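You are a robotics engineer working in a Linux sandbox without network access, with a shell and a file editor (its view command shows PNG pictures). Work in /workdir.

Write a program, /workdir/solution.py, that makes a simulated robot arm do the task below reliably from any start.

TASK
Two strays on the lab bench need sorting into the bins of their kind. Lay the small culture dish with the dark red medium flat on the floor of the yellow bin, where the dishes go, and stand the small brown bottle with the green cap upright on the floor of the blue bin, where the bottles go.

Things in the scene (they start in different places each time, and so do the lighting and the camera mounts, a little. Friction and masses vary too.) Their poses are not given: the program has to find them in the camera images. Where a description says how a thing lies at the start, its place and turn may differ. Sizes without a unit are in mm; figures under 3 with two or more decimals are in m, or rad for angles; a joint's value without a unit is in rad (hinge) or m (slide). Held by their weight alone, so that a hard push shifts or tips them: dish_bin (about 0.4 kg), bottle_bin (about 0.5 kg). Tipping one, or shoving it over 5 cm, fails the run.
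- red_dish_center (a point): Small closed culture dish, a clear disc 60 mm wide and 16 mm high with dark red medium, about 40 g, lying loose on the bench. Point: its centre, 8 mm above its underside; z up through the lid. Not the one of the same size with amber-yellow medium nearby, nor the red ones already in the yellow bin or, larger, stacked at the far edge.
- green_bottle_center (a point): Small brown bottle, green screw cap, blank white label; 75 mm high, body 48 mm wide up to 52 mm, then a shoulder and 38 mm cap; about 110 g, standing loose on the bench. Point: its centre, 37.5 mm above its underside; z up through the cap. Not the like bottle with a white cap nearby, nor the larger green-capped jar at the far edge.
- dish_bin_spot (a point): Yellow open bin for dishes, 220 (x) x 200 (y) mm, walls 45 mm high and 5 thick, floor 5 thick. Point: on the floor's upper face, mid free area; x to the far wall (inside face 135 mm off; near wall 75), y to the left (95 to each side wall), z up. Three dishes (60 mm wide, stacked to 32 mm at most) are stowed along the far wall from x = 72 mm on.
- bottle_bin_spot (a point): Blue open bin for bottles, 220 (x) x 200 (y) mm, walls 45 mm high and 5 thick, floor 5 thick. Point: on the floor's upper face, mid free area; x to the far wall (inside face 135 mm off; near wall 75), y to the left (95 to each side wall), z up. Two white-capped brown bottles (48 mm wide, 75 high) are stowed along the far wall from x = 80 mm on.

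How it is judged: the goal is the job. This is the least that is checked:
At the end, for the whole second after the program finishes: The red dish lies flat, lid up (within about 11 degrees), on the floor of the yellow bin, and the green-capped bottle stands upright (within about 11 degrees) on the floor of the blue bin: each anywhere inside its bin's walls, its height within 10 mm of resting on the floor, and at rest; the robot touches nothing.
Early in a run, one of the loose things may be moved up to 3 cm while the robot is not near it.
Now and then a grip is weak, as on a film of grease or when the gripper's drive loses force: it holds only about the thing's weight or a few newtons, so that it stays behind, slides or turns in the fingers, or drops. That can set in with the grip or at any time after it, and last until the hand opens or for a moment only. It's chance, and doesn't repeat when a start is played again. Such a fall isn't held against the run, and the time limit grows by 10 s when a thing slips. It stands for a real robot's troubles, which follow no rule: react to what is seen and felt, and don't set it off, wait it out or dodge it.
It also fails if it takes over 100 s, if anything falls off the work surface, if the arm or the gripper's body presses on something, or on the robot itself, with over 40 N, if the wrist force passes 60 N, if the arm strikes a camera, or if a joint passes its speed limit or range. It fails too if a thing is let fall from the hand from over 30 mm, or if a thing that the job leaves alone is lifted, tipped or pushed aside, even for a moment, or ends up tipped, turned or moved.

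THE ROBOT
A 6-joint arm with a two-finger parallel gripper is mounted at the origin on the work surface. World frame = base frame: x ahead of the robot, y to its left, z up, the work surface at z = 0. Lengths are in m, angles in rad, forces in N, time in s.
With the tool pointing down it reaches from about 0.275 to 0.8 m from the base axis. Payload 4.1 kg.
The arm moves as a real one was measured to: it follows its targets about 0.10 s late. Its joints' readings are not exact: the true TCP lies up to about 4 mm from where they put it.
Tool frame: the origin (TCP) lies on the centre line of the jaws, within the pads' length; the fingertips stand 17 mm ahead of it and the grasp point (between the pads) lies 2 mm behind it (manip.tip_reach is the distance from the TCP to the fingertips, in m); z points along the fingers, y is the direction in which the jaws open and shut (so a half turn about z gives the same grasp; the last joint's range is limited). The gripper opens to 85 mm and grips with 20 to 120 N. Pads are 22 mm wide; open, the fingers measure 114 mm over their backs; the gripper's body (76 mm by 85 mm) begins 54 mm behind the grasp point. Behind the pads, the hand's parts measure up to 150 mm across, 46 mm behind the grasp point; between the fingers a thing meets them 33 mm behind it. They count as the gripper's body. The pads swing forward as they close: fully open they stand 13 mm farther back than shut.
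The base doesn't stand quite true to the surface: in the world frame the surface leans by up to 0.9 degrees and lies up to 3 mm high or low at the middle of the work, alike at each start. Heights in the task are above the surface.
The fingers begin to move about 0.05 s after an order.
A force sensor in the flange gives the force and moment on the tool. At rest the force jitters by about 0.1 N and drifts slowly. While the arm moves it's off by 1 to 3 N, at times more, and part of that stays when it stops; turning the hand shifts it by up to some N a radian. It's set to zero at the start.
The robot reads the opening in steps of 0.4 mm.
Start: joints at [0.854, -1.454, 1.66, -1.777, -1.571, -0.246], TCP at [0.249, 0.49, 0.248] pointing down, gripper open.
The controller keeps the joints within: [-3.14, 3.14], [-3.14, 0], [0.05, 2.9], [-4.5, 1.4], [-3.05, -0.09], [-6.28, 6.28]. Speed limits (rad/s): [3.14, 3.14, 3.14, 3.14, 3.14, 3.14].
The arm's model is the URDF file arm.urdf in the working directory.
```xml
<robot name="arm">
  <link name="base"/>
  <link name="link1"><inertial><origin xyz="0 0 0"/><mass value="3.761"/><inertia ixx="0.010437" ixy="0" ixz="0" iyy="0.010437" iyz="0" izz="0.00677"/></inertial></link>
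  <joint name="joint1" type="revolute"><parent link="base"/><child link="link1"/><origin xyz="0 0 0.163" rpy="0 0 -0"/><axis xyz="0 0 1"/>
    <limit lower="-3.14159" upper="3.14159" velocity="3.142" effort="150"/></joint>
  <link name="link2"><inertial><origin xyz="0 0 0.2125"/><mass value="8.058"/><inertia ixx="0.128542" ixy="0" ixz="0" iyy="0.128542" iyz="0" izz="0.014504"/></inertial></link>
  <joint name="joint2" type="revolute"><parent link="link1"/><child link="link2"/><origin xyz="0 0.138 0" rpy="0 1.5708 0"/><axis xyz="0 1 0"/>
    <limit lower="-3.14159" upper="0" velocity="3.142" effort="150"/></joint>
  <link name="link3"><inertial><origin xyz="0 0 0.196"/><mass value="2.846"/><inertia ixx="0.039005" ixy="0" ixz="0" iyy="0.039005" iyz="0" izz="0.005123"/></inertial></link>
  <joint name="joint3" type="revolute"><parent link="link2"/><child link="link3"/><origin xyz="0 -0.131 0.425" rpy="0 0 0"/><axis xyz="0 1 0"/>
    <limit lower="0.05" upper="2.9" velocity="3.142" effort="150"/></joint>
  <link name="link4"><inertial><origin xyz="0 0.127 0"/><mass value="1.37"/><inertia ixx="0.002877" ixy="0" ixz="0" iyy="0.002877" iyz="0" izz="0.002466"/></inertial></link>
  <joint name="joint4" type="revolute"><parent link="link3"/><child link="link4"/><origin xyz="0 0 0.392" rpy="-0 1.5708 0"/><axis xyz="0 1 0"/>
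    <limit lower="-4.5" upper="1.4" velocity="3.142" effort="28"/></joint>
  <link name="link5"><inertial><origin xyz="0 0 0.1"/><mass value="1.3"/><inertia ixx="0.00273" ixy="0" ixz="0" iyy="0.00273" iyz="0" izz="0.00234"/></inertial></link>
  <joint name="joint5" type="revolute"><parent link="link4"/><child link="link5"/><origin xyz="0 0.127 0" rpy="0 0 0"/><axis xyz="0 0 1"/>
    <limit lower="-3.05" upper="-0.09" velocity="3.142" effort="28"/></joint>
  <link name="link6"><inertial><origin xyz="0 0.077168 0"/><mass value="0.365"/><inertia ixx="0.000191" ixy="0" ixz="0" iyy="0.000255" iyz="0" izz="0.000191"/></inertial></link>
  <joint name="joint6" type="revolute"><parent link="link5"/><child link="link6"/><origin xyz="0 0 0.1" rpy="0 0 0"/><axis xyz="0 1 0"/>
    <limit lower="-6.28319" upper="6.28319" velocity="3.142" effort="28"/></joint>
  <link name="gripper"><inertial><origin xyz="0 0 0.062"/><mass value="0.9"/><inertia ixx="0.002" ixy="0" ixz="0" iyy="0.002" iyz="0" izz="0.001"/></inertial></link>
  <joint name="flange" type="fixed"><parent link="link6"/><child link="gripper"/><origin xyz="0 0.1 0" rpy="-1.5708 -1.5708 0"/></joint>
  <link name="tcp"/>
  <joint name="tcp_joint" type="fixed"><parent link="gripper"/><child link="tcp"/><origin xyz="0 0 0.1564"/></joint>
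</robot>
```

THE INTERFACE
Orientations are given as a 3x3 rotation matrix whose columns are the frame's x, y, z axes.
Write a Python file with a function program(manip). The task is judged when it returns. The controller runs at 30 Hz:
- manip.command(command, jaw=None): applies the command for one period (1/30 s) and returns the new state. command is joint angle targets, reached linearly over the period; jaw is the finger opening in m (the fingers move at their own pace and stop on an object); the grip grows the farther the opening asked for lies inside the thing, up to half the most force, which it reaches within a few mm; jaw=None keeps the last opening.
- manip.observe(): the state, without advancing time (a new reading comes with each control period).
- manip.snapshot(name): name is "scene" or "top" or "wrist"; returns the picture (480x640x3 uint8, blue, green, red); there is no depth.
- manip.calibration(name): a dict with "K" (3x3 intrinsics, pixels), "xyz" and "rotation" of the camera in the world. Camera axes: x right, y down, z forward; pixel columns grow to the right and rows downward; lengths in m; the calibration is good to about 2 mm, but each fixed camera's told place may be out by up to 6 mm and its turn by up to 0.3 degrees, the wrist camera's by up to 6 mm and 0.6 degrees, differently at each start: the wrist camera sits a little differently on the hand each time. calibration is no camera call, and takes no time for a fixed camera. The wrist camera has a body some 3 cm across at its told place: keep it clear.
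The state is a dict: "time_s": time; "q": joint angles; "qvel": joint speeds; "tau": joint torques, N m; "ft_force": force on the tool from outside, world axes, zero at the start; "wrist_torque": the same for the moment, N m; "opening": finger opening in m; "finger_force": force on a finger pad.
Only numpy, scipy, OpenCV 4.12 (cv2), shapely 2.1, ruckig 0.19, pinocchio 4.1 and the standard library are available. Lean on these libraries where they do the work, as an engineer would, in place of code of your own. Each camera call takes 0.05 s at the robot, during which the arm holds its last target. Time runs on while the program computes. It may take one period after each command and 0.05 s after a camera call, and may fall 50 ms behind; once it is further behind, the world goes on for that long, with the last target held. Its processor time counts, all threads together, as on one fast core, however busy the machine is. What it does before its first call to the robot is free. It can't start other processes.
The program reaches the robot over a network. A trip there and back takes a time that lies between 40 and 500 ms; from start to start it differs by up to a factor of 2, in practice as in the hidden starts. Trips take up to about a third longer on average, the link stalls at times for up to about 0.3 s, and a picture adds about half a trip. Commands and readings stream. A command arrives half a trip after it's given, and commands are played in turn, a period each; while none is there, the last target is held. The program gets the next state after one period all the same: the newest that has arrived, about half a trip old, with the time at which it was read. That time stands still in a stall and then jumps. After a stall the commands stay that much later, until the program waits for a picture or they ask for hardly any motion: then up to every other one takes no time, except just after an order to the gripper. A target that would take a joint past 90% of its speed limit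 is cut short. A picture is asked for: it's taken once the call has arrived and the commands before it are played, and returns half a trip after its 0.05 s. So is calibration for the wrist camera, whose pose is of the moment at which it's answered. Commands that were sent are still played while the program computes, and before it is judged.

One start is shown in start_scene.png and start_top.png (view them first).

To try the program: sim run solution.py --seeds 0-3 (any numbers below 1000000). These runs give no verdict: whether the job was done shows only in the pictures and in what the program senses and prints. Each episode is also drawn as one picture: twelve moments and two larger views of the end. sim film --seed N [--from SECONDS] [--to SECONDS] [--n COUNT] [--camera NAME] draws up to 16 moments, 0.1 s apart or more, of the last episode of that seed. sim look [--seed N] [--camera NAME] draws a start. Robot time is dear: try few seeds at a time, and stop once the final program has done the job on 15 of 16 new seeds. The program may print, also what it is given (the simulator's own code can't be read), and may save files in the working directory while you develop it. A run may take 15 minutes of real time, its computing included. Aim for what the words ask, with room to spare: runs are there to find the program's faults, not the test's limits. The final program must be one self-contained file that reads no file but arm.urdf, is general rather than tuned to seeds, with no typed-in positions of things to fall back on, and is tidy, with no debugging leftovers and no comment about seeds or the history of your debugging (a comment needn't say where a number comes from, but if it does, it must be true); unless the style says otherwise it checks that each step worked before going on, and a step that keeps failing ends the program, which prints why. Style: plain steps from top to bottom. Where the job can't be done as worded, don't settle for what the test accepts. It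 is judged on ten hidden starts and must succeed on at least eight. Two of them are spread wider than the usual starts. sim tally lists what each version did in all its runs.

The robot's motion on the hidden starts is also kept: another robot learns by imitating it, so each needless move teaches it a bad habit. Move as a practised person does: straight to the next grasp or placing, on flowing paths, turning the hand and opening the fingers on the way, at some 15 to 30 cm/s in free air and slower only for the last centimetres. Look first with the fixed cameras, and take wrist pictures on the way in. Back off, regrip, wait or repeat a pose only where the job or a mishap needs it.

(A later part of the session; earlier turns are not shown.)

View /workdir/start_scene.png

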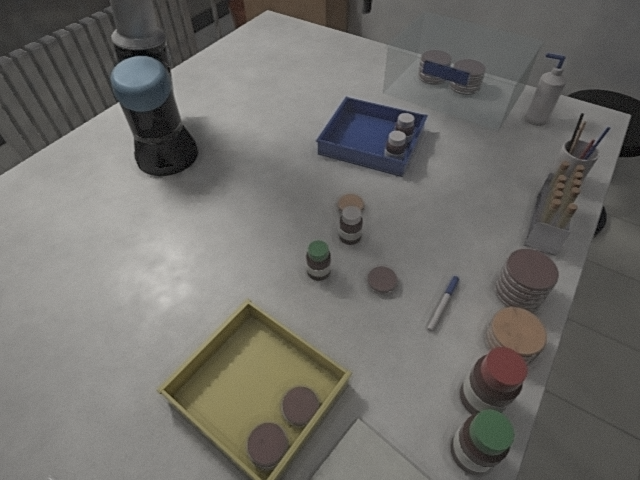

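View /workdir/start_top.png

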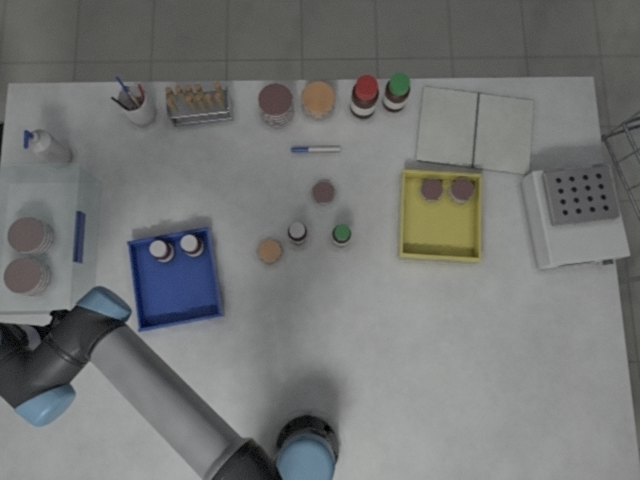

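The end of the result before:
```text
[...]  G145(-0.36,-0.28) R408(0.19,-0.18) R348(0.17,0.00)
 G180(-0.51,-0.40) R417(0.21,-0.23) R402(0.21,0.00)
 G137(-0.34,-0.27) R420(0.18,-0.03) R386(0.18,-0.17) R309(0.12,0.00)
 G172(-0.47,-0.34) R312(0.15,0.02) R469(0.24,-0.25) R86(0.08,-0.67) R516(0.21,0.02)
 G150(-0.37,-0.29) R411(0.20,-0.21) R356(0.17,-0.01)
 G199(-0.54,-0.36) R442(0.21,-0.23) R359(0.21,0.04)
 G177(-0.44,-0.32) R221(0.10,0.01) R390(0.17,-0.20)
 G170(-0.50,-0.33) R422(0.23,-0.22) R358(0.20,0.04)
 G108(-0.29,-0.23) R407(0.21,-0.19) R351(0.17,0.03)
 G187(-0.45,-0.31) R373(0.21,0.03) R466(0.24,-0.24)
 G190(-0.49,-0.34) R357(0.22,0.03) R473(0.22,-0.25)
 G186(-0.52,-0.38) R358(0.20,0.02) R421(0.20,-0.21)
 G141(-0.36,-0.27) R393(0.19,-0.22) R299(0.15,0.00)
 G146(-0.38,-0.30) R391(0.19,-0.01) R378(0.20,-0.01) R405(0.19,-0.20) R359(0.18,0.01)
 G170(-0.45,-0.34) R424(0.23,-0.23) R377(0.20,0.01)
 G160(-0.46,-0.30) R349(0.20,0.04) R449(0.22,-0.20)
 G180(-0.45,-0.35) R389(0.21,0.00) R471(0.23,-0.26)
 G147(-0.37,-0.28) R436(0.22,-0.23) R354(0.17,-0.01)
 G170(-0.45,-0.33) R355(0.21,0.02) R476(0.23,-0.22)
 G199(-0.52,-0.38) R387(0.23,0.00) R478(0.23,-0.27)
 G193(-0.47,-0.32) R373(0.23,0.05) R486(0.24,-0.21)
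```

```bash
cd /workdir; sed -i 's/(r<-.3)/(r<-.18)/g; s/;print(dish,bot)/;print(dish,bot);assert bot[0]<.75/' exp.py; sim run exp.py --seeds 0
python3 -c "
import cv2,numpy as np,pickle
D=pickle.load(open('data/exp0.pkl','rb'))
cv2.imwrite('m2.png',np.vstack([np.hstack([D[a+b][0] for b in '125']) for a in 'bd']))"
```

```text
seed 0: ran (66.49 s)
  peaks (forces smoothed over 0.04 s; joint_speed as a share of its limit): {'wrist_N': 57.18, 'joint_speed': 0.5}
  printed:
    [0.481 0.181 0.01 ] [0.5885 0.0837 0.07  ]
    [0.5908 0.0811 0.07  ]
    b -2 0.0502 0.0 [-3.0845 -0.6089  0.2031]
    b 0 0.0483 4.3 [-3.7086 -0.1862  0.6712]
    b 1 0.0475 19.3 [-3.9054 -0.131   2.8544]
    b 2 0.0467 37.2 [-4.0406 -0.1639  4.6376]
    b 3 0.046 56.7 [-4.5061  0.2229  6.5359]
    b 5 0.046 60.3 [-4.826   0.1794  7.0881]
    b 8 0.046 60.3 [-4.3664  0.1428  7.0643]
    lifted [-3.0402 -0.3453 -0.9975] 59.67507197521627
    1 0.049 [-2.869  -0.5164 -0.8646] 59.7
    0 0.0485 [-4.9498 -0.7375  6.8415] 60.4
    -0.5 0.0484 [-5.7107 -0.6425 11.9081] 60.9
    -1 0.0483 [-7.0671 -0.8253 17.7557] 61.5
    -1.5 0.0482 [-8.1076  0.242  23.3514] 62.0
    -2 0.0481 [-8.9476  0.2259 29.2512] 62.6
    [0.046, 0.046, 0.046, 0.046, 0.046, 0.046, 0.046, 0.046, 0.047, 0.049, 0.056, 0.061, 0.065, 0.07, 0.074, 0.078, 0.083, 0.085, 0.085, 0.085]
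    [0.4819 0.1769 0.01  ]
    d -2 0.062 0.0 [-2.7943  0.294   0.2478]
    d 0 0.0601 0.1 [-2.9013  0.0749  0.5422]
    d 1 0.0594 14.4 [-3.545  -0.2285  3.8575]
    d 2 0.0586 32.1 [-4.0235 -0.1575  6.583 ]
    d 3 0.0578 51.1 [-4.3113 -0.3255  9.6608]
    d 5 0.0575 61.6 [-4.6289 -0.5733 11.0946]
    d 8 0.0575 61.6 [-4.6963 -0.3311 11.0974]
    lifted [-2.565   0.0887 -0.2243] 60.597381591796875
    1 0.017 [-2.7494  0.1224 -0.2686] 60.6
    0 0.0166 [-5.4484  0.1807 11.9981] 61.8
    -0.5 0.0165 [-7.1034 -0.2368 19.6192] 62.5
    -1 0.0164 [-7.9442  0.0475 27.1439] 63.3
    [0.057, 0.057, 0.057, 0.057, 0.057, 0.057, 0.057, 0.057, 0.058, 0.062, 0.066, 0.072, 0.076, 0.08, 0.084, 0.085, 0.085, 0.085, 0.085, 0.085]
    touch 0.34 0.25 -0.0016 cmd -0.003 then -0.002 49.937116232169856
    touch 0.36 -0.3 0.0042 cmd 0.0029 then 0.0039 39.21528333608207
    touch 0.42 0 0.0007 cmd -0.0007 then 0.0004 52.09457450198695
    touch 0.68 0.03 0.0005 cmd -0.001 then 0.0003 19.504134863548487
seed 0 drawn, picture: /workdir/pics/film_4_0.png
1 run
```

View /workdir/m2.png

View /workdir/pics/film_4_0.png

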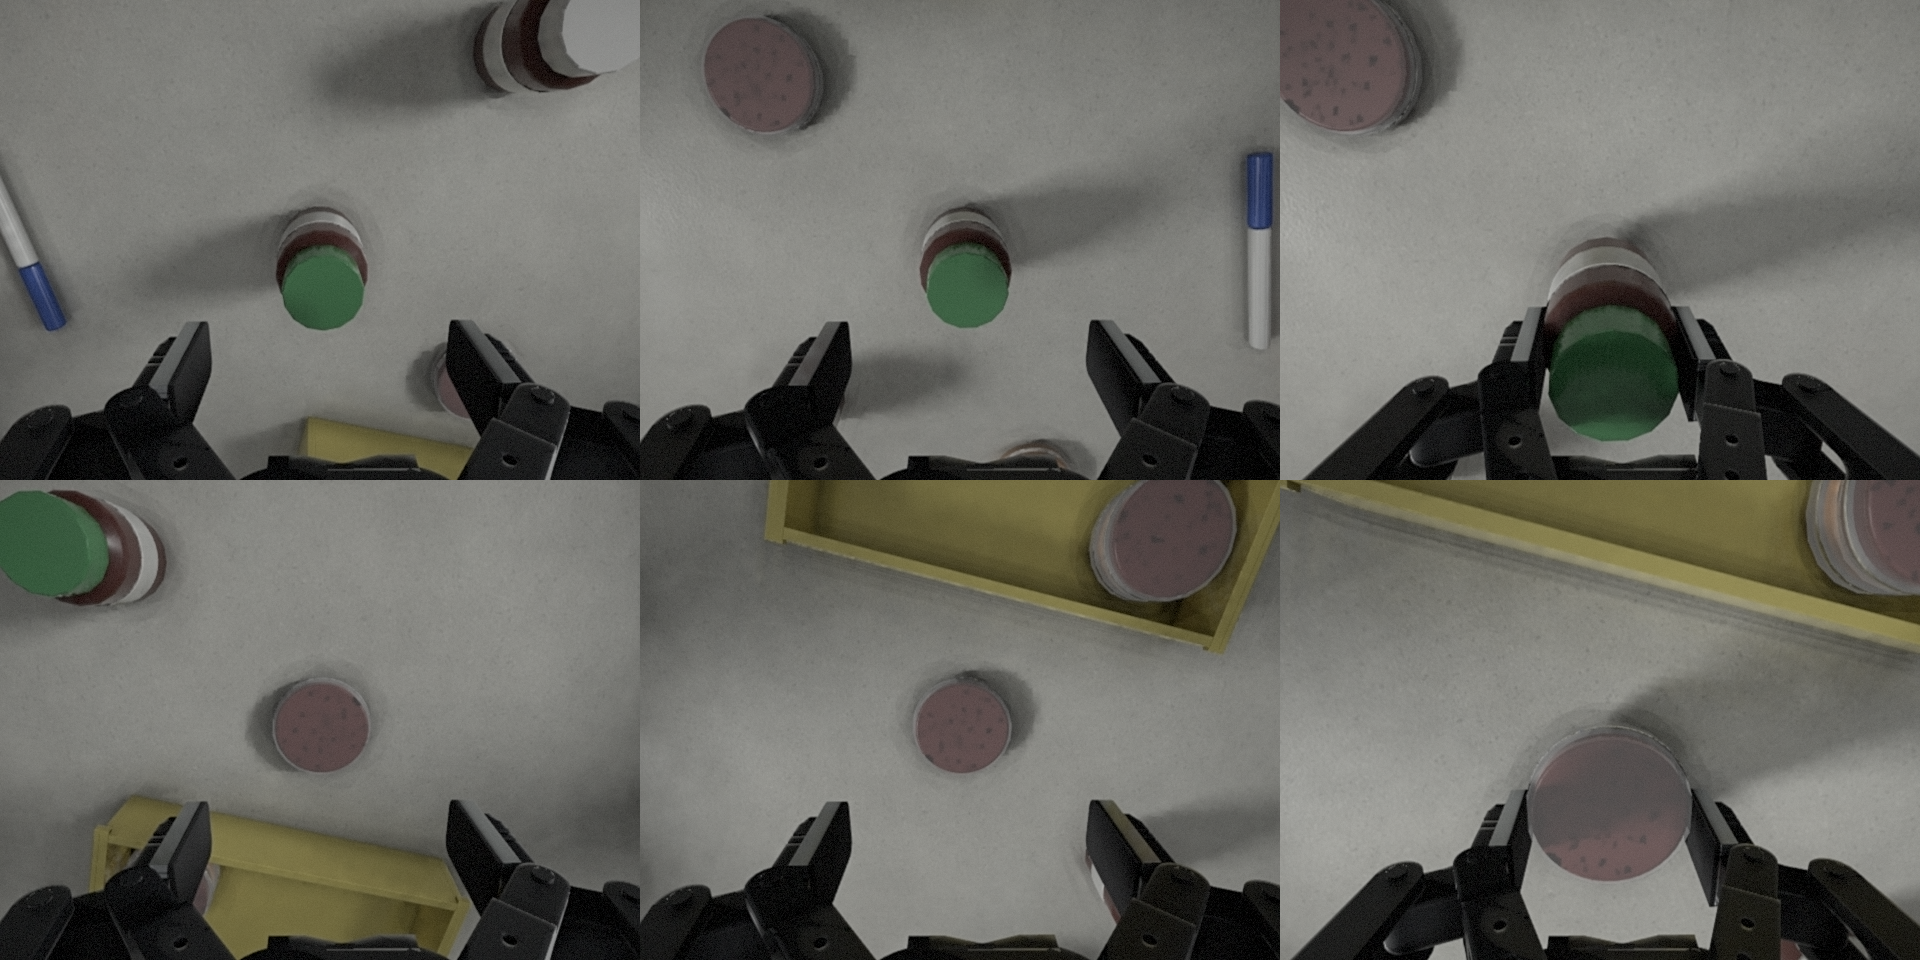

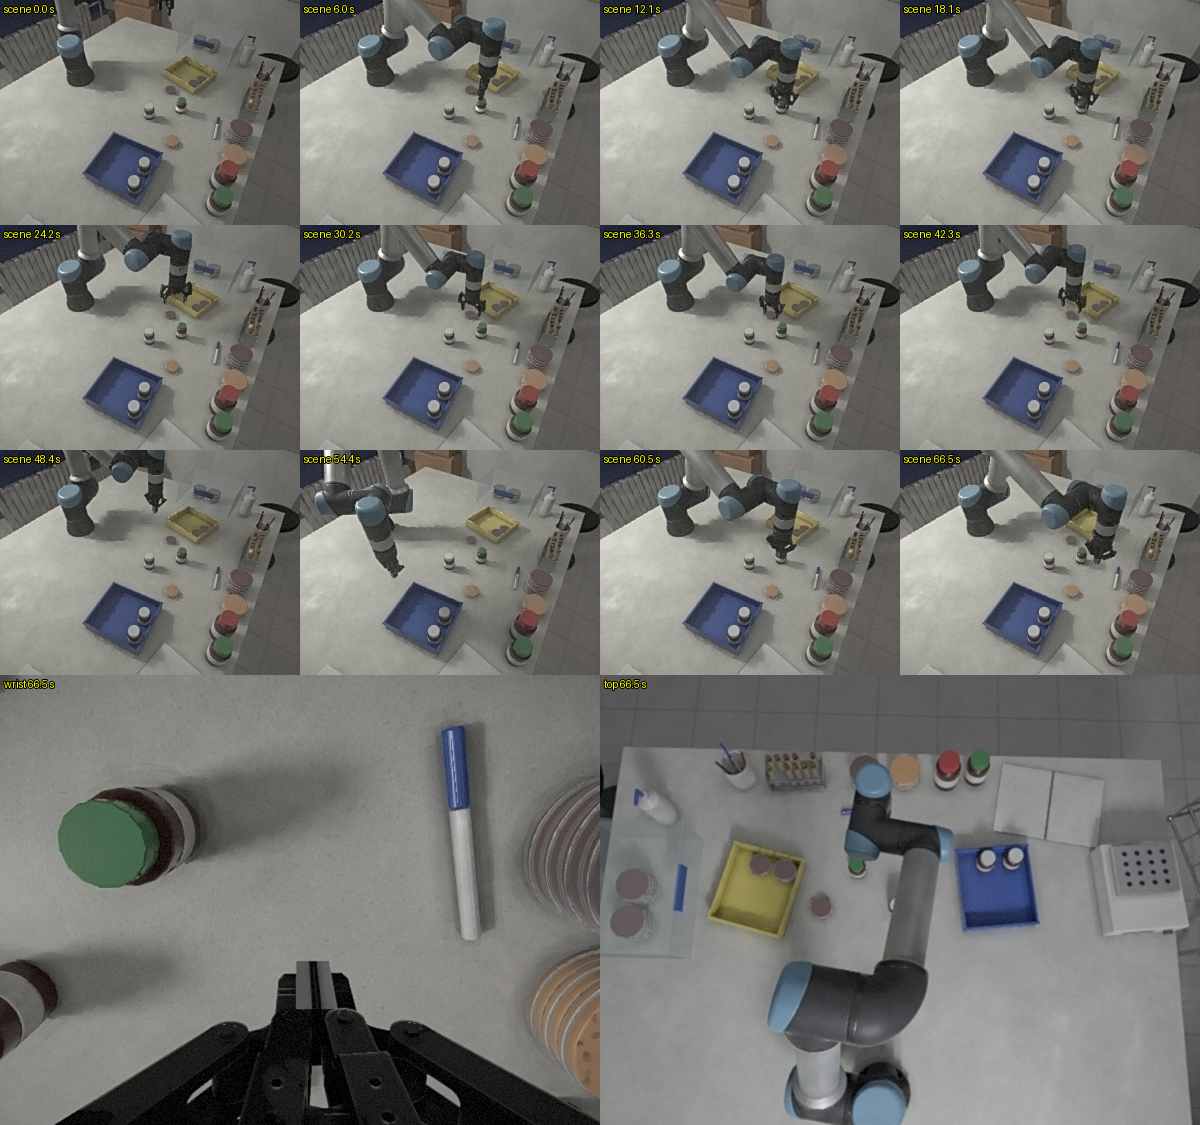

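```bash
cd /workdir; python3 - <<'E'
s=open('exp.py').read()
a=s.index("        for d in (-2");b=s.index("    a.jaw=0\n")
s=s[:a]+'''        a.jaw=w-.002;s=a.hold(24);print(nm,s['opening'],s['finger_force'])
        a.go(([*p[:2],z+.01,1.57,0],.1));a.jaw=w-.0007;s=a.hold(15);print('eased',s['opening'],s['finger_force'],s['ft_force'])
        for dz in (0,-1,-2,-3,-4,-5):
            a.go(([*p[:2],z+dz/1000,1.57,0],.05));s=a.hold(8);print(dz,fk(s['q']).translation[2].round(4),s['ft_force'],round(s['finger_force'],1))
            if s['ft_force'][2]>35:break
        a.jaw=.085;a.hold(6);a.go(([*p[:2],.12,1.57,0],.2))
'''+s[b:]
s=s.replace("bot,.048,","bot,.053,").replace("dish,.016,","dish,.020,").replace("exp0","exp1")
s=s.replace("s=a.step(a.p-[0,0,.004*DT,0,0])","p=a.p.copy();p[2]=max(p[2]-.004*DT,fk(a.s['q']).translation[2]-.0008);s=a.step(p)")
s=s.replace("((.34,.25),(.36,-.3),(.42,0),(.68,.03))","((.25,.3),(.25,-.3),(.2,-.55))").replace(".026,",".028,")
open('exp.py','w').write(s)
E
sim run exp.py --seeds 1
python3 -c "
from core import *
R=[]
for f in '01':
  D=pickle.load(open(f'data/exp{f}.pkl','rb'))
  for k in ('d2','d5' if f=='0' else 'd3'):
    r,b=chroma(D[k][0]);R.append(np.hstack([D[k][0],cv2.applyColorMap((r*800+40).clip(0,255).astype('uint8'),cv2.COLORMAP_JET)]))
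cv2.imwrite('m2.png',np.vstack(R)[::2,::2])"
```

View /workdir/m2.png

```text
seed 1: ran (55.98 s)
  peaks (forces smoothed over 0.04 s; joint_speed as a share of its limit): {'wrist_N': 34.61, 'joint_speed': 0.47}
  printed:
    [ 0.4635 -0.1809  0.01  ] [0.4764 0.1432 0.07  ]
    [0.4787 0.1364 0.07  ]
    b 0.046726 29.07129244878888
    eased 0.047492 11.408387274714187 [ 2.0437  1.5388 -1.3228]
    0 0.0532 [-0.1194  1.367   3.2299] 11.7
    -1 0.0529 [-3.1727  1.2335 17.9199] 12.4
    -2 0.0525 [-5.6944  1.4165 28.8806] 13.3
    -3 0.0516 [-4.881   1.385  28.3603] 13.8
    -4 0.0507 [-6.3312  1.1014 31.8327] 14.6
    -5 0.0498 [-5.0185  1.0018 29.3774] 14.9
    [ 0.4543 -0.2131  0.01  ]
    d 0.058599 32.20047175884247
    eased 0.059365 12.278676331043243 [ 1.4049  1.4512 -0.8179]
    0 0.0203 [ 1.0014  1.6512 -0.6241] 12.3
    -1 0.0199 [-1.9777  4.3487 18.4898] 13.4
    -2 0.0195 [-1.0564  2.4359 21.0537] 13.8
    -3 0.0187 [-5.2746  4.7156 29.2427] 14.7
    -4 0.0178 [-0.943   0.0331 21.9274] 15.0
    -5 0.0168 [-3.8829  1.7387 29.5178] 16.1
    touch 0.25 0.3 -0.0019 cmd -0.0027 then -0.0021 31.932571888019027
    touch 0.25 -0.3 0.0044 cmd 0.0036 then 0.0042 31.29163758492153
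    touch 0.2 -0.55 0.0079 cmd 0.0071 then 0.0077 13.79075689107586
seed 1 drawn, picture: /workdir/pics/film_5_1.png
1 run
```

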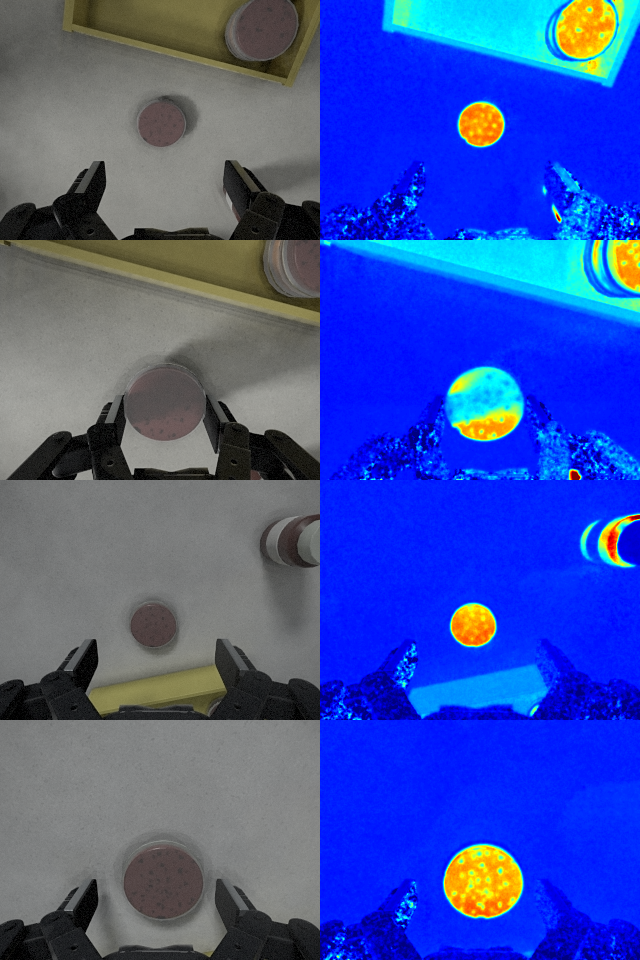

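```bash
cd /workdir; cat > solution.py <<'E'
"""Sort two strays: the red dish into the yellow bin, the green-capped bottle into the blue one.

The steps are in program() at the bottom. Lengths are in m, angles in rad, forces in N.
A hand pose is (x, y, z, yaw, tilt) of the TCP; at tilt 0 the fingers point straight down.
"""
from dataclasses import dataclass

import cv2
import numpy as np
import pinocchio as pin
import ruckig
import shapely
from scipy.ndimage import gaussian_filter1d
from scipy.optimize import least_squares
from shapely import affinity

DT = 1 / 30
REACH = (0.275, 0.80)
SPEED = 0.28            # in free air
TURN_LENGTH = 0.17      # a turn of 1 rad takes as long as this much path
HOVER = 0.115           # TCP height for wrist pictures: the fingertips clear the bottles
OPEN = 0.085
JAW_PLAY = 0.020        # opening beyond a thing's width when the fingers pass it
FIRM = 0.002            # jaw order inside the thing for a grip of about 30 N
EASED = 0.0005          # the same for about 8 N: the thing can slide up as it meets the floor
BIN_SIZE = np.array([0.220, 0.200])
BIN_WALL, BIN_FLOOR = 0.045, 0.005
TRIES = 4

MODEL = pin.buildModelFromUrdf("arm.urdf")
DATA = MODEL.createData()
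TCP = MODEL.getFrameId("tcp")
cv2.setNumThreads(1)


class Failure(Exception):
    """A step can't be done; the message says why."""


@dataclass
class Bin:
    centre: np.ndarray
    yaw: float
    stowed_height: float

    def area(self, x0, x1, half_width):
        """A rectangle given about the bin's centre, x towards its far wall."""
        box = affinity.rotate(shapely.box(x0, -half_width, x1, half_width), self.yaw, (0, 0), True)
        return affinity.translate(box, *self.centre)

    def __post_init__(self):
        self.outline = self.area(-0.110, 0.110, 0.100)
        self.free = self.area(-0.105, 0.045, 0.095)
        self.stowed = self.area(0.045, 0.105, 0.095)
        self.spot = middle(self.free)


@dataclass
class Stray:
    name: str
    colour: str             # of its mark: the dish's medium, the bottle's cap
    mark_width: float
    mark_height: float
    width: float
    height: float
    grip_height: float      # of the TCP over its underside
    bin: Bin
    xy: np.ndarray = None
    stowed: bool = False


# ---------------------------------------------------------------- geometry

def bench_z(xy):
    """Height of the bench in the base frame; the base's fixed lean was measured by touch."""
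    return 0.001 - 0.0105 * xy[1]


def floor_z(xy, bins):
    """Height of what a thing at xy rests on."""
    return bench_z(xy) + BIN_FLOOR * any(inside(b.outline, xy) for b in bins)


def middle(shape):
    return np.array(shape.centroid.coords[0])


def inside(shape, xy):
    return shapely.contains_xy(shape, *xy)


def in_reach(xy):
    return REACH[0] < np.hypot(*xy) < REACH[1]


def heading(angle):
    return np.array([np.cos(angle), np.sin(angle)])


def disc(xy, width):
    return shapely.Point(xy).buffer(width / 2, 5)


def rim(shape, height):
    """An obstacle: points along the upper edge of an upright shape."""
    points = shapely.get_coordinates(shape.simplify(0.001).segmentize(0.01))
    return np.c_[points, bench_z(points.T) + height]


def hand_rotation(pose):
    return pin.rpy.rpyToMatrix(np.pi, pose[4], pose[3])


def tcp_frame(q):
    pin.framesForwardKinematics(MODEL, DATA, q)
    return DATA.oMf[TCP].copy()


def joints_for(pose, q):
    goal = pin.SE3(hand_rotation(pose), np.array(pose[:3]))
    for _ in range(20):
        error = pin.log(tcp_frame(q).actInv(goal)).vector
        if np.abs(error).max() < 1e-5:
            return q
        q = q + np.linalg.solve(pin.computeFrameJacobian(MODEL, DATA, q, TCP), error)
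    raise Failure(f"the arm can't reach {np.round(pose[:3], 3)}")


# ---------------------------------------------------------------- seeing

class View:
    """A picture with its camera, and colour strengths that change little with the lighting."""

    def __init__(self, image, camera):
        self.xyz = np.asarray(camera["xyz"])
        self.to_pixels = camera["K"] @ np.transpose(camera["rotation"])
        blue, green, red = cv2.split(cv2.log(cv2.GaussianBlur(np.float32(image), (0, 0), 1) + 4))
        r, b = red - green, blue - green
        sample = np.c_[r[::8, ::8].ravel(), b[::8, ::8].ravel()]
        tint = np.median(sample[np.abs(sample).max(axis=1) < 0.2], axis=0)
        r, b = r - tint[0], b - tint[1]
        self.light = green
        self.colour = {"red": r + np.minimum(b, 0), "amber": np.minimum(r, -b),
                       "green": np.minimum(-r, -b), "yellow": -b, "blue": b}

    def to_world(self, pixels, z):
        rays = np.c_[pixels, np.ones(len(pixels))] @ np.linalg.inv(self.to_pixels).T
        return self.xyz[:2] + rays[:, :2] * (z - self.xyz[2]) / rays[:, 2:]

    def sample(self, channel, xy, z):
        """A channel's values at a grid of world points."""
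        points = np.dstack([xy, np.full(xy.shape[:2], z)])
        pixels = np.float32((points - self.xyz) @ self.to_pixels.T)
        return cv2.remap(channel, pixels[..., :2] / pixels[..., 2:], None, cv2.INTER_LINEAR,
                         borderMode=cv2.BORDER_REPLICATE)

    def blobs(self, colour, level):
        """Convex pixel outlines of the patches of a colour, the largest first."""
        mask = cv2.morphologyEx(np.uint8(self.colour[colour] > level), cv2.MORPH_OPEN, None)
        contours, _ = cv2.findContours(mask, cv2.RETR_EXTERNAL, cv2.CHAIN_APPROX_SIMPLE)
        contours = sorted(contours, key=cv2.contourArea, reverse=True)
        return [cv2.convexHull(c)[:, 0] for c in contours[:25] if cv2.contourArea(c) > 20]

    def shape(self, blob, height):
        """A blob's outline in the world, taken to lie at this height over the bench."""
        z = bench_z(self.to_world(blob, height).mean(axis=0)) + height
        return shapely.Polygon(self.to_world(blob, z))


def fixed_view(manip, name):
    return View(manip.snapshot(name), manip.calibration(name))


def find_disc(view, colour, width, height, allowed):
    """Centre of the patch most like a level disc of this colour and width, or None."""
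    best, least_misfit = None, 1.0
    for level in (0.035, 0.06, 0.10, 0.16):
        for blob in view.blobs(colour, level):
            shape = view.shape(blob, height)
            seen_width = 2 * np.sqrt(shape.area / np.pi)
            stretch = 2 * shapely.minimum_bounding_radius(shape) / seen_width - 1
            misfit = np.hypot((seen_width / width - 1) / 0.20, stretch / 0.22)
            if misfit < least_misfit and in_reach(middle(shape)) and allowed(middle(shape)):
                best, least_misfit = middle(shape), misfit
    return best


def find_stray(view, stray, bins, within=np.inf):
    """Where the stray lies flat or stands upright, at most `within` from its last known place."""
    def allowed(xy):
        near = stray.xy is None or np.linalg.norm(xy - stray.xy) < within
        return near and not inside(stray.bin.stowed, xy)

    raised = 0 if stray.xy is None else floor_z(stray.xy, bins) - bench_z(stray.xy)
    return find_disc(view, stray.colour, stray.mark_width, stray.mark_height + raised, allowed)


def find_bin(view, colour, stowed_height):
    """Fit a rectangle to what the bin's silhouette covers both at its foot and at its rim."""
    for blob in view.blobs(colour, 0.28)[:3]:
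        footprint = view.shape(blob, 0) & view.shape(blob, BIN_WALL)
        if footprint.area < 0.6 * BIN_SIZE.prod():
            continue
        box = footprint.minimum_rotated_rectangle
        sides = np.diff(shapely.get_coordinates(box)[:3], axis=0)
        along, across = sorted(sides, key=lambda side: -abs(side[0]))
        if np.abs(np.linalg.norm([along, across], axis=1) - BIN_SIZE).max() < 0.02:
            return Bin(middle(box), np.arctan(along[1] / along[0]), stowed_height)
    return None


def find_white_bottle(view, region):
    """Look for a bright colourless cap over a dark shoulder, on a 2 mm grid."""
    x0, y0, x1, y1 = region.bounds
    grid = np.dstack(np.meshgrid(np.arange(x0, x1, 0.002), np.arange(y0, y1, 0.002)))
    radius = np.hypot(*np.mgrid[-12:13, -12:13]) * 0.002
    ring = np.float32(np.abs(radius - 0.0215) < 0.002)
    whiteness = view.light - 3 * np.abs(view.colour["blue"])
    cap = cv2.erode(view.sample(whiteness, grid, 0.075), np.uint8(radius < 0.012))
    shoulder = cv2.filter2D(view.sample(view.light, grid, 0.054), -1, ring / ring.sum())
    brown = cv2.filter2D(view.sample(view.colour["red"], grid, 0.054), -1, ring / ring.sum())
    score = (cap - shoulder) * (brown > 0.01)
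    candidates = grid[score > 0.15][np.argsort(-score[score > 0.15])]
    return next((xy for xy in candidates if inside(region, xy)), None)


def find_pen(view, region):
    """Find the pen's blue cap, then the direction in which its barrel stands out."""
    for blob in view.blobs("blue", 0.2):
        cap = view.shape(blob, 0.008)
        if cap.area < 0.0012 and inside(region, middle(cap)):
            ways = heading(np.radians(np.arange(0, 360, 3))).T
            barrels = middle(cap) + ways[:, None] * np.linspace(0.025, 0.105, 20)[:, None]
            ridge = view.light - cv2.GaussianBlur(view.light, (0, 0), 2.5)
            way = ways[np.argmax(np.median(view.sample(ridge, barrels, 0.008), axis=1))]
            return shapely.LineString(middle(cap) + np.outer([-0.015, 0.105], way)).buffer(0.008, 2)
    return None


def note_lookalikes(view, region, obstacles):
    """Enter the amber dish and the white-capped bottle as obstacles, if they show in the region."""
    dish = find_disc(view, "amber", 0.055, 0.009, lambda xy: inside(region, xy))
    if dish is not None:
        obstacles["amber dish"] = rim(disc(dish, 0.060), 0.016)
    bottle = find_white_bottle(view, region)
    if bottle is not None:
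        obstacles["white bottle"] = rim(disc(bottle, 0.046), 0.075)


def open_bench(region, bins):
    return region - shapely.union_all([b.outline for b in bins])


def find_obstacles(view, bins):
    """Everything but the strays that the hand has to keep clear of, by name."""
    obstacles = {"bins": np.vstack([rim(b.outline, BIN_WALL) for b in bins]),
                 "stowed": np.vstack([rim(b.stowed, b.stowed_height) for b in bins])}
    right, left = sorted(b.centre[1] for b in bins)
    between_bins = open_bench(shapely.box(REACH[0], right, REACH[1] + 0.03, left), bins)
    note_lookalikes(view, between_bins, obstacles)
    pen = find_pen(view, between_bins)
    if pen is not None:
        obstacles["pen"] = rim(pen, 0.016)
    shapes = [view.shape(blob, 0.1) for c in ("red", "amber", "green") for blob in view.blobs(c, 0.1)]
    for i, shape in enumerate(shapes):
        if np.hypot(*middle(shape)) > REACH[1]:
            obstacles[f"far thing {i}"] = rim(shape.buffer(0.005), 0.11)
    return obstacles


def wrist_mount(manip):
    """The wrist camera's K and its pose on the hand, corrected by where it sees the open pads."""
    image, told = manip.snapshot("wrist"), manip.calibration("wrist")
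    mount = tcp_frame(manip.observe()["q"]).actInv(pin.SE3(told["rotation"], told["xyz"]))

    def pad_edges(place):
        """Per pad, the column of its innermost point and the row of its topmost."""
        corners = np.array([[[-0.007, y, 0.004], [0.0105, y, 0.002]] for y in (-0.0427, 0.0427)])
        pixels = (corners - place) @ mount.rotation @ told["K"].T
        return np.c_[pixels[:, 0, 0] / pixels[:, 0, 2], pixels[:, 1, 1] / pixels[:, 1, 2]]

    image = cv2.GaussianBlur(image, (0, 0), 1)
    seen = []
    for (u, v), innermost in zip(pad_edges(mount.translation).astype(int), (np.max, np.min)):
        window = image[v - 25:v + 80, u - 35:u + 35]
        light = window.max(axis=2)
        black = (light < 0.65 * np.percentile(light, 80)) & (np.ptp(window, axis=2) < 15)
        rows, columns = np.nonzero(cv2.morphologyEx(np.uint8(black), cv2.MORPH_OPEN, None))
        if len(rows) == 0:
            return told["K"], mount
        seen.append([u - 35 + innermost(columns), v - 25 + rows.min()])
    fit = least_squares(lambda place: (pad_edges(place) - seen).ravel(), mount.translation)
    if np.abs(fit.fun).max() < 3 and np.abs(fit.x - mount.translation).max() < 0.01:
        mount.translation = fit.x
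    return told["K"], mount


# ---------------------------------------------------------------- planning

def hand_boxes(stray, holding=False):
    """The hand about a stray, as boxes in the tool frame: x centre, half x, half y, front z."""
    jaw = (stray.width + JAW_PLAY) / 2
    boxes = [[0, 0.011, jaw + 0.008, 0.014],        # pads
             [0, 0.014, jaw + 0.015, -0.004],       # fingers
             [0, 0.019, jaw + 0.026, -0.024],       # knuckles
             [0, 0.020, 0.075, -0.038],             # linkage
             [0, 0.038, 0.043, -0.054],             # body
             [0.077, 0.020, 0.020, -0.105]]         # camera
    if holding:
        boxes.append([0, stray.width / 2, stray.width / 2, stray.grip_height + 0.01])
    return np.array(boxes)


def points_of(obstacles, but):
    return np.vstack([points for name, points in obstacles.items() if name != but.name])


def clearance(poses, boxes, points):
    """For each pose, the least distance from the hand to the obstacle points."""
    low, high = poses[:, :2].min(axis=0) - 0.2, poses[:, :2].max(axis=0) + 0.2
    points = points[np.all((low < points[:, :2]) & (points[:, :2] < high), axis=1)]
    local = (points - poses[:, None, :3]) @ np.array([hand_rotation(pose) for pose in poses])
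    x, y, z = np.float32(local).transpose(2, 0, 1)
    centre, half_x, half_y, front = np.float32(boxes).T[..., None, None]
    gaps = (np.abs(x - centre) - half_x, np.abs(y) - half_y, z - front)
    return np.sqrt(sum(np.maximum(gap, 0) ** 2 for gap in gaps).min(axis=(0, 2), initial=1))


def roomy_pose(xy, z, yaw, boxes, points, enough=0.03):
    """The pose at this place that leaves the hand enough room for the least turn, and its room."""
    turns = np.radians(np.arange(-180, 181, 5))
    turns = turns[np.abs(yaw + turns) < np.pi]
    poses = np.array([[*xy, z, yaw + turn, 0] for turn in turns])
    room = clearance(poses, boxes, points)
    best = np.argmax(np.minimum(room, enough) - 0.004 * np.abs(turns))
    return poses[best], room[best]


def arch(start, goal, boxes, points):
    """A path over whatever is in the way, as low and with corners as round as there is room for."""
    span = max(np.linalg.norm(goal[:2] - start[:2]), 1e-6)

    def poses(share, z):
        path = start + np.outer(share, goal - start)
        path[:, 2] = z
        return path

    top = max(start[2], goal[2])
    while clearance(poses(np.linspace(0, 1, 25), top), boxes, points).min() < 0.02:
        top += 0.01

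    def corner(end, share):
        """From one end of the path up to the top."""
        t = np.linspace(0, 1, 25)
        for length in (0.16, 0.09, 0.05, 0.025, 0.01):
            part = min(length / span, 0.5)
            path = poses(np.abs(share - part * t ** 2), top - (top - end[2]) * (1 - t) ** 2)
            room = clearance(path, boxes, points)
            if room.min() >= min(0.018, room[0] - 0.002):
                break
        return path

    return np.vstack([corner(start, 0), corner(goal, 1)[::-1]])


def descent(start, goal, aligned_at):
    """A path down that has shifted and turned to the goal by the height aligned_at."""
    t = np.linspace(0, 1, 20)
    path = goal + np.outer((1 - t) ** 2, start - goal)
    path[:, 2] = start[2] + (aligned_at - start[2]) * t ** 2
    return np.vstack([path, goal])


def raised(pose, z):
    return np.array([pose[0], pose[1], max(pose[2], z), pose[3], pose[4]])


def in_best_order(strays, start, obstacles):
    """The order with the shorter way, unless one stray hems the other in."""
    def cost(order):
        first, second = order
        stops = [start[:2], first.xy, first.bin.spot, second.xy, second.bin.spot]
        _, room = roomy_pose(first.xy, first.grip_height, start[3], hand_boxes(first),
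                             points_of(obstacles, but=first))
        return np.linalg.norm(np.diff(stops, axis=0), axis=1).sum() + 50 * max(0, 0.03 - room)

    return min(strays, strays[::-1], key=cost)


# ---------------------------------------------------------------- moving

class Arm:
    def __init__(self, manip):
        self.manip = manip
        self.K, self.mount = wrist_mount(manip)
        self.state = manip.observe()
        self.q = self.state["q"]
        self.jaw = OPEN
        hand = tcp_frame(self.q)
        self.pose = np.r_[hand.translation, np.arctan2(hand.rotation[1, 0], hand.rotation[0, 0]), 0]

    def step(self, pose):
        self.pose, self.q = pose, joints_for(pose, self.q)
        self.state = self.manip.command(self.q, self.jaw)

    def wait(self, seconds, until=lambda: False):
        """Hold still; True as soon as `until` holds."""
        for _ in range(round(seconds / DT)):
            self.step(self.pose)
            if until():
                return True
        return False

    def follow(self, path, speed=SPEED, jaw=None, abort=lambda: False):
        """Run along a path, jaw(pose) giving the opening. Brakes and returns False on `abort`."""
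        path = np.vstack([self.pose, path])
        steps = np.diff(path, axis=0) * [1, 1, 1, TURN_LENGTH, TURN_LENGTH]
        way = np.r_[0, np.cumsum(np.linalg.norm(steps, axis=1) + 1e-9)]
        move, timing = ruckig.InputParameter(1), ruckig.Trajectory(1)
        move.current_position, move.target_position = [0], [way[-1]]
        move.max_velocity, move.max_jerk = [speed], [5]
        move.max_acceleration, move.min_acceleration = [0.8], [-0.5]
        ruckig.Ruckig(1).calculate(move, timing)
        done = [timing.at_time(min(max(t, 0), timing.duration))[0][0]
                for t in np.arange(0, timing.duration + 2 * DT, DT)]
        poses = np.transpose([np.interp(done, way, column) for column in path.T])
        poses = gaussian_filter1d(poses, 1.2, axis=0, mode="nearest")
        poses[-1] = path[-1]
        index, pace, aborted = 0.0, 1.0, False
        while index < len(poses) - 1 and pace > 0:
            aborted = aborted or abort()
            pace -= 0.125 * aborted
            index += pace
            pose = np.array([np.interp(index, range(len(poses)), column) for column in poses.T])
            if jaw:
                self.jaw = jaw(pose)
            self.step(pose)
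        return not aborted

    def position(self):
        """Where the newest reading puts the TCP."""
        return tcp_frame(self.state["q"]).translation

    def look(self):
        self.wait(0.1)      # the arm runs this much behind its targets
        image = self.manip.snapshot("wrist")
        camera = tcp_frame(self.q) * self.mount
        return View(image, {"K": self.K, "xyz": camera.translation, "rotation": camera.rotation})


# ---------------------------------------------------------------- the steps

def survey(manip):
    """Find the bins, the strays and the obstacles; the scene camera helps out the top one."""
    views = {}

    def need(name, find):
        for camera in ("top", "scene"):
            if camera not in views:
                views[camera] = fixed_view(manip, camera)
            found = find(views[camera])
            if found is not None:
                return found
        raise Failure(f"neither fixed camera shows the {name}")

    yellow = need("yellow bin", lambda view: find_bin(view, "yellow", stowed_height=0.037))
    blue = need("blue bin", lambda view: find_bin(view, "blue", stowed_height=0.080))
    bins = [yellow, blue]
    strays = [Stray("red dish", "red", mark_width=0.055, mark_height=0.009,
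                    width=0.060, height=0.016, grip_height=0.016, bin=yellow),
              Stray("green-capped bottle", "green", mark_width=0.039, mark_height=0.069,
                    width=0.048, height=0.075, grip_height=0.048, bin=blue)]
    obstacles = find_obstacles(views["top"], bins)
    for stray in strays:
        note_stray(stray, need(stray.name, lambda view: find_stray(view, stray, bins)), obstacles)
    return strays, bins, obstacles


def note_stray(stray, xy, obstacles):
    stray.xy = xy
    stray.stowed = inside(stray.bin.outline.buffer(-0.8 * stray.width / 2), xy)
    obstacles[stray.name] = rim(disc(xy, stray.width), stray.height + BIN_FLOOR * stray.stowed)


def go_over(arm, stray, bins, obstacles):
    """Leave whatever is between the fingers and come over the stray, turned to grasp it."""
    boxes, points = hand_boxes(stray), points_of(obstacles, but=stray)
    grasp, _ = roomy_pose(stray.xy, floor_z(stray.xy, bins) + stray.grip_height, arm.pose[3], boxes, points)
    points = np.vstack(list(obstacles.values()))
    close_by = np.linalg.norm(points[:, :2] - arm.pose[:2], axis=1) < 0.045
    clear = raised(arm.pose, points[close_by, 2].max(initial=0) + 0.02)
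    arm.follow(arch(clear, raised(grasp, HOVER), boxes, points),
               jaw=lambda pose: OPEN if pose[2] > min(clear[2], HOVER) - 0.005 else arm.jaw)


def locate(arm, stray, bins, obstacles):
    """Find the stray from above. True if the hand is near enough to go straight down for it."""
    view = arm.look()
    xy = find_stray(view, stray, bins, within=0.2)
    if xy is not None:
        note_lookalikes(view, open_bench(disc(xy, 0.30), bins), obstacles)
        note_stray(stray, xy, obstacles)
        return np.linalg.norm(xy - arm.pose[:2]) < 0.055
    for camera in ("top", "scene"):
        xy = find_stray(fixed_view(arm.manip, camera), stray, bins)
        if xy is not None:
            note_stray(stray, xy, obstacles)
            return False
    raise Failure(f"no camera shows the {stray.name} the right way up")


def grasp(arm, stray, bins, obstacles):
    """Go down and close the fingers. True if they hold something of the stray's width firmly."""
    z = floor_z(stray.xy, bins) + stray.grip_height
    pose, room = roomy_pose(stray.xy, z, arm.pose[3], hand_boxes(stray),
                            points_of(obstacles, but=stray), enough=0.018)
    if room < 0.002:
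        raise Failure(f"there is no room for the fingers around the {stray.name}")
    arm.jaw = stray.width + JAW_PLAY
    arm.follow(descent(arm.pose, pose, aligned_at=0.092), speed=0.18)
    arm.jaw = stray.width - FIRM
    firm = arm.wait(1.5, until=lambda: arm.state["finger_force"] > 15
                    and abs(arm.state["opening"] - stray.width) < 0.004)
    if not firm:
        print(f"No firm grip on the {stray.name}.")
    return firm


def carry(arm, stray, obstacles):
    """Take the stray down to its bin's floor. False if it left the fingers on the way."""
    boxes, points = hand_boxes(stray, holding=True), points_of(obstacles, but=stray)
    z = bench_z(stray.bin.spot) + BIN_FLOOR + stray.grip_height
    goal, _ = roomy_pose(stray.bin.spot, z, arm.pose[3], boxes, points, enough=0.022)
    path = arch(raised(arm.pose, arm.pose[2] + 0.01), raised(goal, z + 0.015), boxes, points)
    loads = []

    def jaw(pose):
        landing = np.linalg.norm(pose[:3] - goal[:3]) < 0.02
        return stray.width - (EASED if landing else FIRM)

    def lost():
        loads.append(arm.state["ft_force"][2])
        return arm.state["finger_force"] < 1 and arm.state["opening"] < stray.width - 0.001

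    if arm.follow(np.vstack([path, goal]), jaw=jaw, abort=lost):
        stray.xy = stray.bin.spot
        return touch_down(arm, stray, np.median(loads[-15:]))
    print(f"The {stray.name} slipped out of the fingers.")
    stray.xy = arm.lost_at
    return False


def touch_down(arm, stray, free_load):
    """Creep down until the floor pushes back, never ordering much beyond the newest reading."""
    lowest = arm.pose[2] - 0.0035
    for _ in range(round(2 / DT)):
        if arm.state["ft_force"][2] - free_load > 4:
            return arm.state["finger_force"] > 2
        z = max(arm.pose[2] - 0.006 * DT, arm.position()[2] - 0.0009, lowest)
        arm.step(np.r_[arm.pose[:2], min(z, arm.pose[2]), arm.pose[3:]])
    print(f"The {stray.name} wasn't felt to touch down.")
    return False


def release(arm, stray):
    arm.jaw = stray.width + JAW_PLAY
    arm.wait(0.15)


def stow(arm, stray, bins, obstacles):
    """Bring one stray into its bin, looking for it afresh after any mishap."""
    for _ in range(TRIES):
        go_over(arm, stray, bins, obstacles)
        near = locate(arm, stray, bins, obstacles)
        if stray.stowed:
            return
        if near:
            placed = grasp(arm, stray, bins, obstacles) and carry(arm, stray, obstacles)
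            release(arm, stray)
            note_stray(stray, stray.xy, obstacles)
            if placed:
                return
    raise Failure(f"the {stray.name} isn't in its bin after {TRIES} tries")


def seen_in_bin(arm, stray, bins):
    """Check by camera that the stray is in its bin, the right way up."""
    below = np.linalg.norm(stray.xy - arm.pose[:2]) < 0.1
    for camera in ("wrist",) if below else ("top", "scene"):
        view = arm.look() if below else fixed_view(arm.manip, camera)
        if find_stray(view, stray, bins, within=0.025) is not None:
            return True
    return False


def program(manip):
    try:
        strays, bins, obstacles = survey(manip)
        arm = Arm(manip)
        to_do = in_best_order(strays, arm.pose, obstacles)
        for _ in range(2):
            for stray in to_do:
                stow(arm, stray, bins, obstacles)
            arm.follow(raised(arm.pose, HOVER))
            to_do = [stray for stray in to_do if not seen_in_bin(arm, stray, bins)]
            if not to_do:
                print("Done: both strays are in their bins.")
                return
        raise Failure(f"the {to_do[0].name} doesn't show the right way up in its bin")
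    except Failure as why:
        print(f"Stopped: {why}.")
E
python3 - <<'E'
s=open('/workdir/solution.py').read()
s=s.replace("    loads = []\n","    loads = []\n").replace('''        loads.append(arm.state["ft_force"][2])
''','''        loads.append(arm.state["ft_force"][2])
        stray.xy = arm.position()[:2]
''').replace("    stray.xy = arm.lost_at\n","")
s=s.replace("    raised = 0 if","    lift = 0 if").replace("mark_height + raised","mark_height + lift")
open('/workdir/solution.py','w').write(s)
E
cat > t3.py <<'E'
from solution import *
import pickle,glob,time
np.set_printoptions(precision=4,suppress=True)
class M:
    def __init__(s,d):s.d=d
    def snapshot(s,n):return s.d[n][0]
    def calibration(s,n):return s.d[n][1]
    def observe(s):return s.d['wrist'][2]
for f in '01':
    D=pickle.load(open(f'data/exp{f}.pkl','rb'));D['wrist']=D['w0'];t=time.time()
    st,bins,ob=survey(M(D));print(time.time()-t,[s.xy for s in st]);K,mt=wrist_mount(M(D));print(mt.translation)
    for s,k in zip(st,'db'):
        for i in '123':
            im,c,o=D[k+i];T=tcp_frame(o['q'])*mt;t=time.time();v=View(im,dict(K=K,xyz=T.translation,rotation=T.rotation))
            xy=find_stray(v,s,bins);o2={};note_lookalikes(v,open_bench(disc(xy,.4),bins),o2)
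            print(k+i,xy,round(time.time()-t,3),'told',find_stray(View(im,c),s,bins),{n:(p.mean(0)-ob[n].mean(0)) for n,p in o2.items()})
for f in glob.glob('data/cap*'):
    C=pickle.load(open(f,'rb'))
    for n in('top','scene'):
        v=View(*C[n]);B=[find_bin(v,c,0) for c in('yellow','blue')];print(n,[b and (b.centre,round(b.yaw,2)) for b in B])
        if n=='top':st,bins,ob=survey(M(C))
        print([find_stray(v,s,bins) for s in st])
c=pickle.load(open('data/exp0.pkl','rb'))['top'][1];R=[]
for f in sorted(glob.glob('data/top*')):
    im=cv2.imread(f)
    try: st,bins,ob=survey(M({'top':(im,c)}))
    except KeyError: print(f,'FAIL');R.append(im[60:360,70:570]);continue
    print(f,{'pen','amber dish','white bottle'}-set(ob));v=View(im,c)
    for n,p in ob.items():
        u=(p-v.xyz)@v.to_pixels.T
        for x in u[:,:2]/u[:,2:]:cv2.circle(im,tuple(x.round().astype(int)),1,{'r':(0,0,255),'g':(0,255,0),'w':(255,255,0),'a':(0,255,255)}.get(n[0],(255,0,255)),-1)
    R.append(im[60:360,70:570])
cv2.imwrite('m0.png',np.vstack([np.hstack(R[i*4:i*4+4]) for i in range(6)]))
E
python3 t3.py
```

```text
0.10997653007507324 [array([0.4814, 0.1813]), array([0.5882, 0.084 ])]
[ 0.0799 -0.0049 -0.1224]
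d1 [0.4816 0.1822] 0.019 told [0.4802 0.1863] {}
d2 [0.4806 0.1792] 0.02 told [0.4818 0.175 ] {}
d3 [0.4814 0.1788] 0.018 told [0.4828 0.174 ] {}
b1 [0.5897 0.0838] 0.018 told [0.5883 0.0883] {'white bottle': array([-0.3433,  0.1273, -0.0013])}
b2 [0.5894 0.0847] 0.015 told [0.5908 0.0804] {}
b3 [0.5897 0.0853] 0.017 told [0.5912 0.08  ] {'white bottle': array([-0.0973,  0.1128, -0.0012])}
0.057488441467285156 [array([ 0.4637, -0.1804]), array([0.4762, 0.1432])]
[ 0.0791  0.0007 -0.1234]
Traceback (most recent call last):
  File "/workdir/t3.py", line 16, in <module>
    print(k+i,xy,round(time.time()-t,3),'told',find_stray(View(im,c),s,bins),{n:(p.mean(0)-ob[n].mean(0)) for n,p in o2.items()})
                                                                                           ~~^^^
KeyError: 'white bottle'
```

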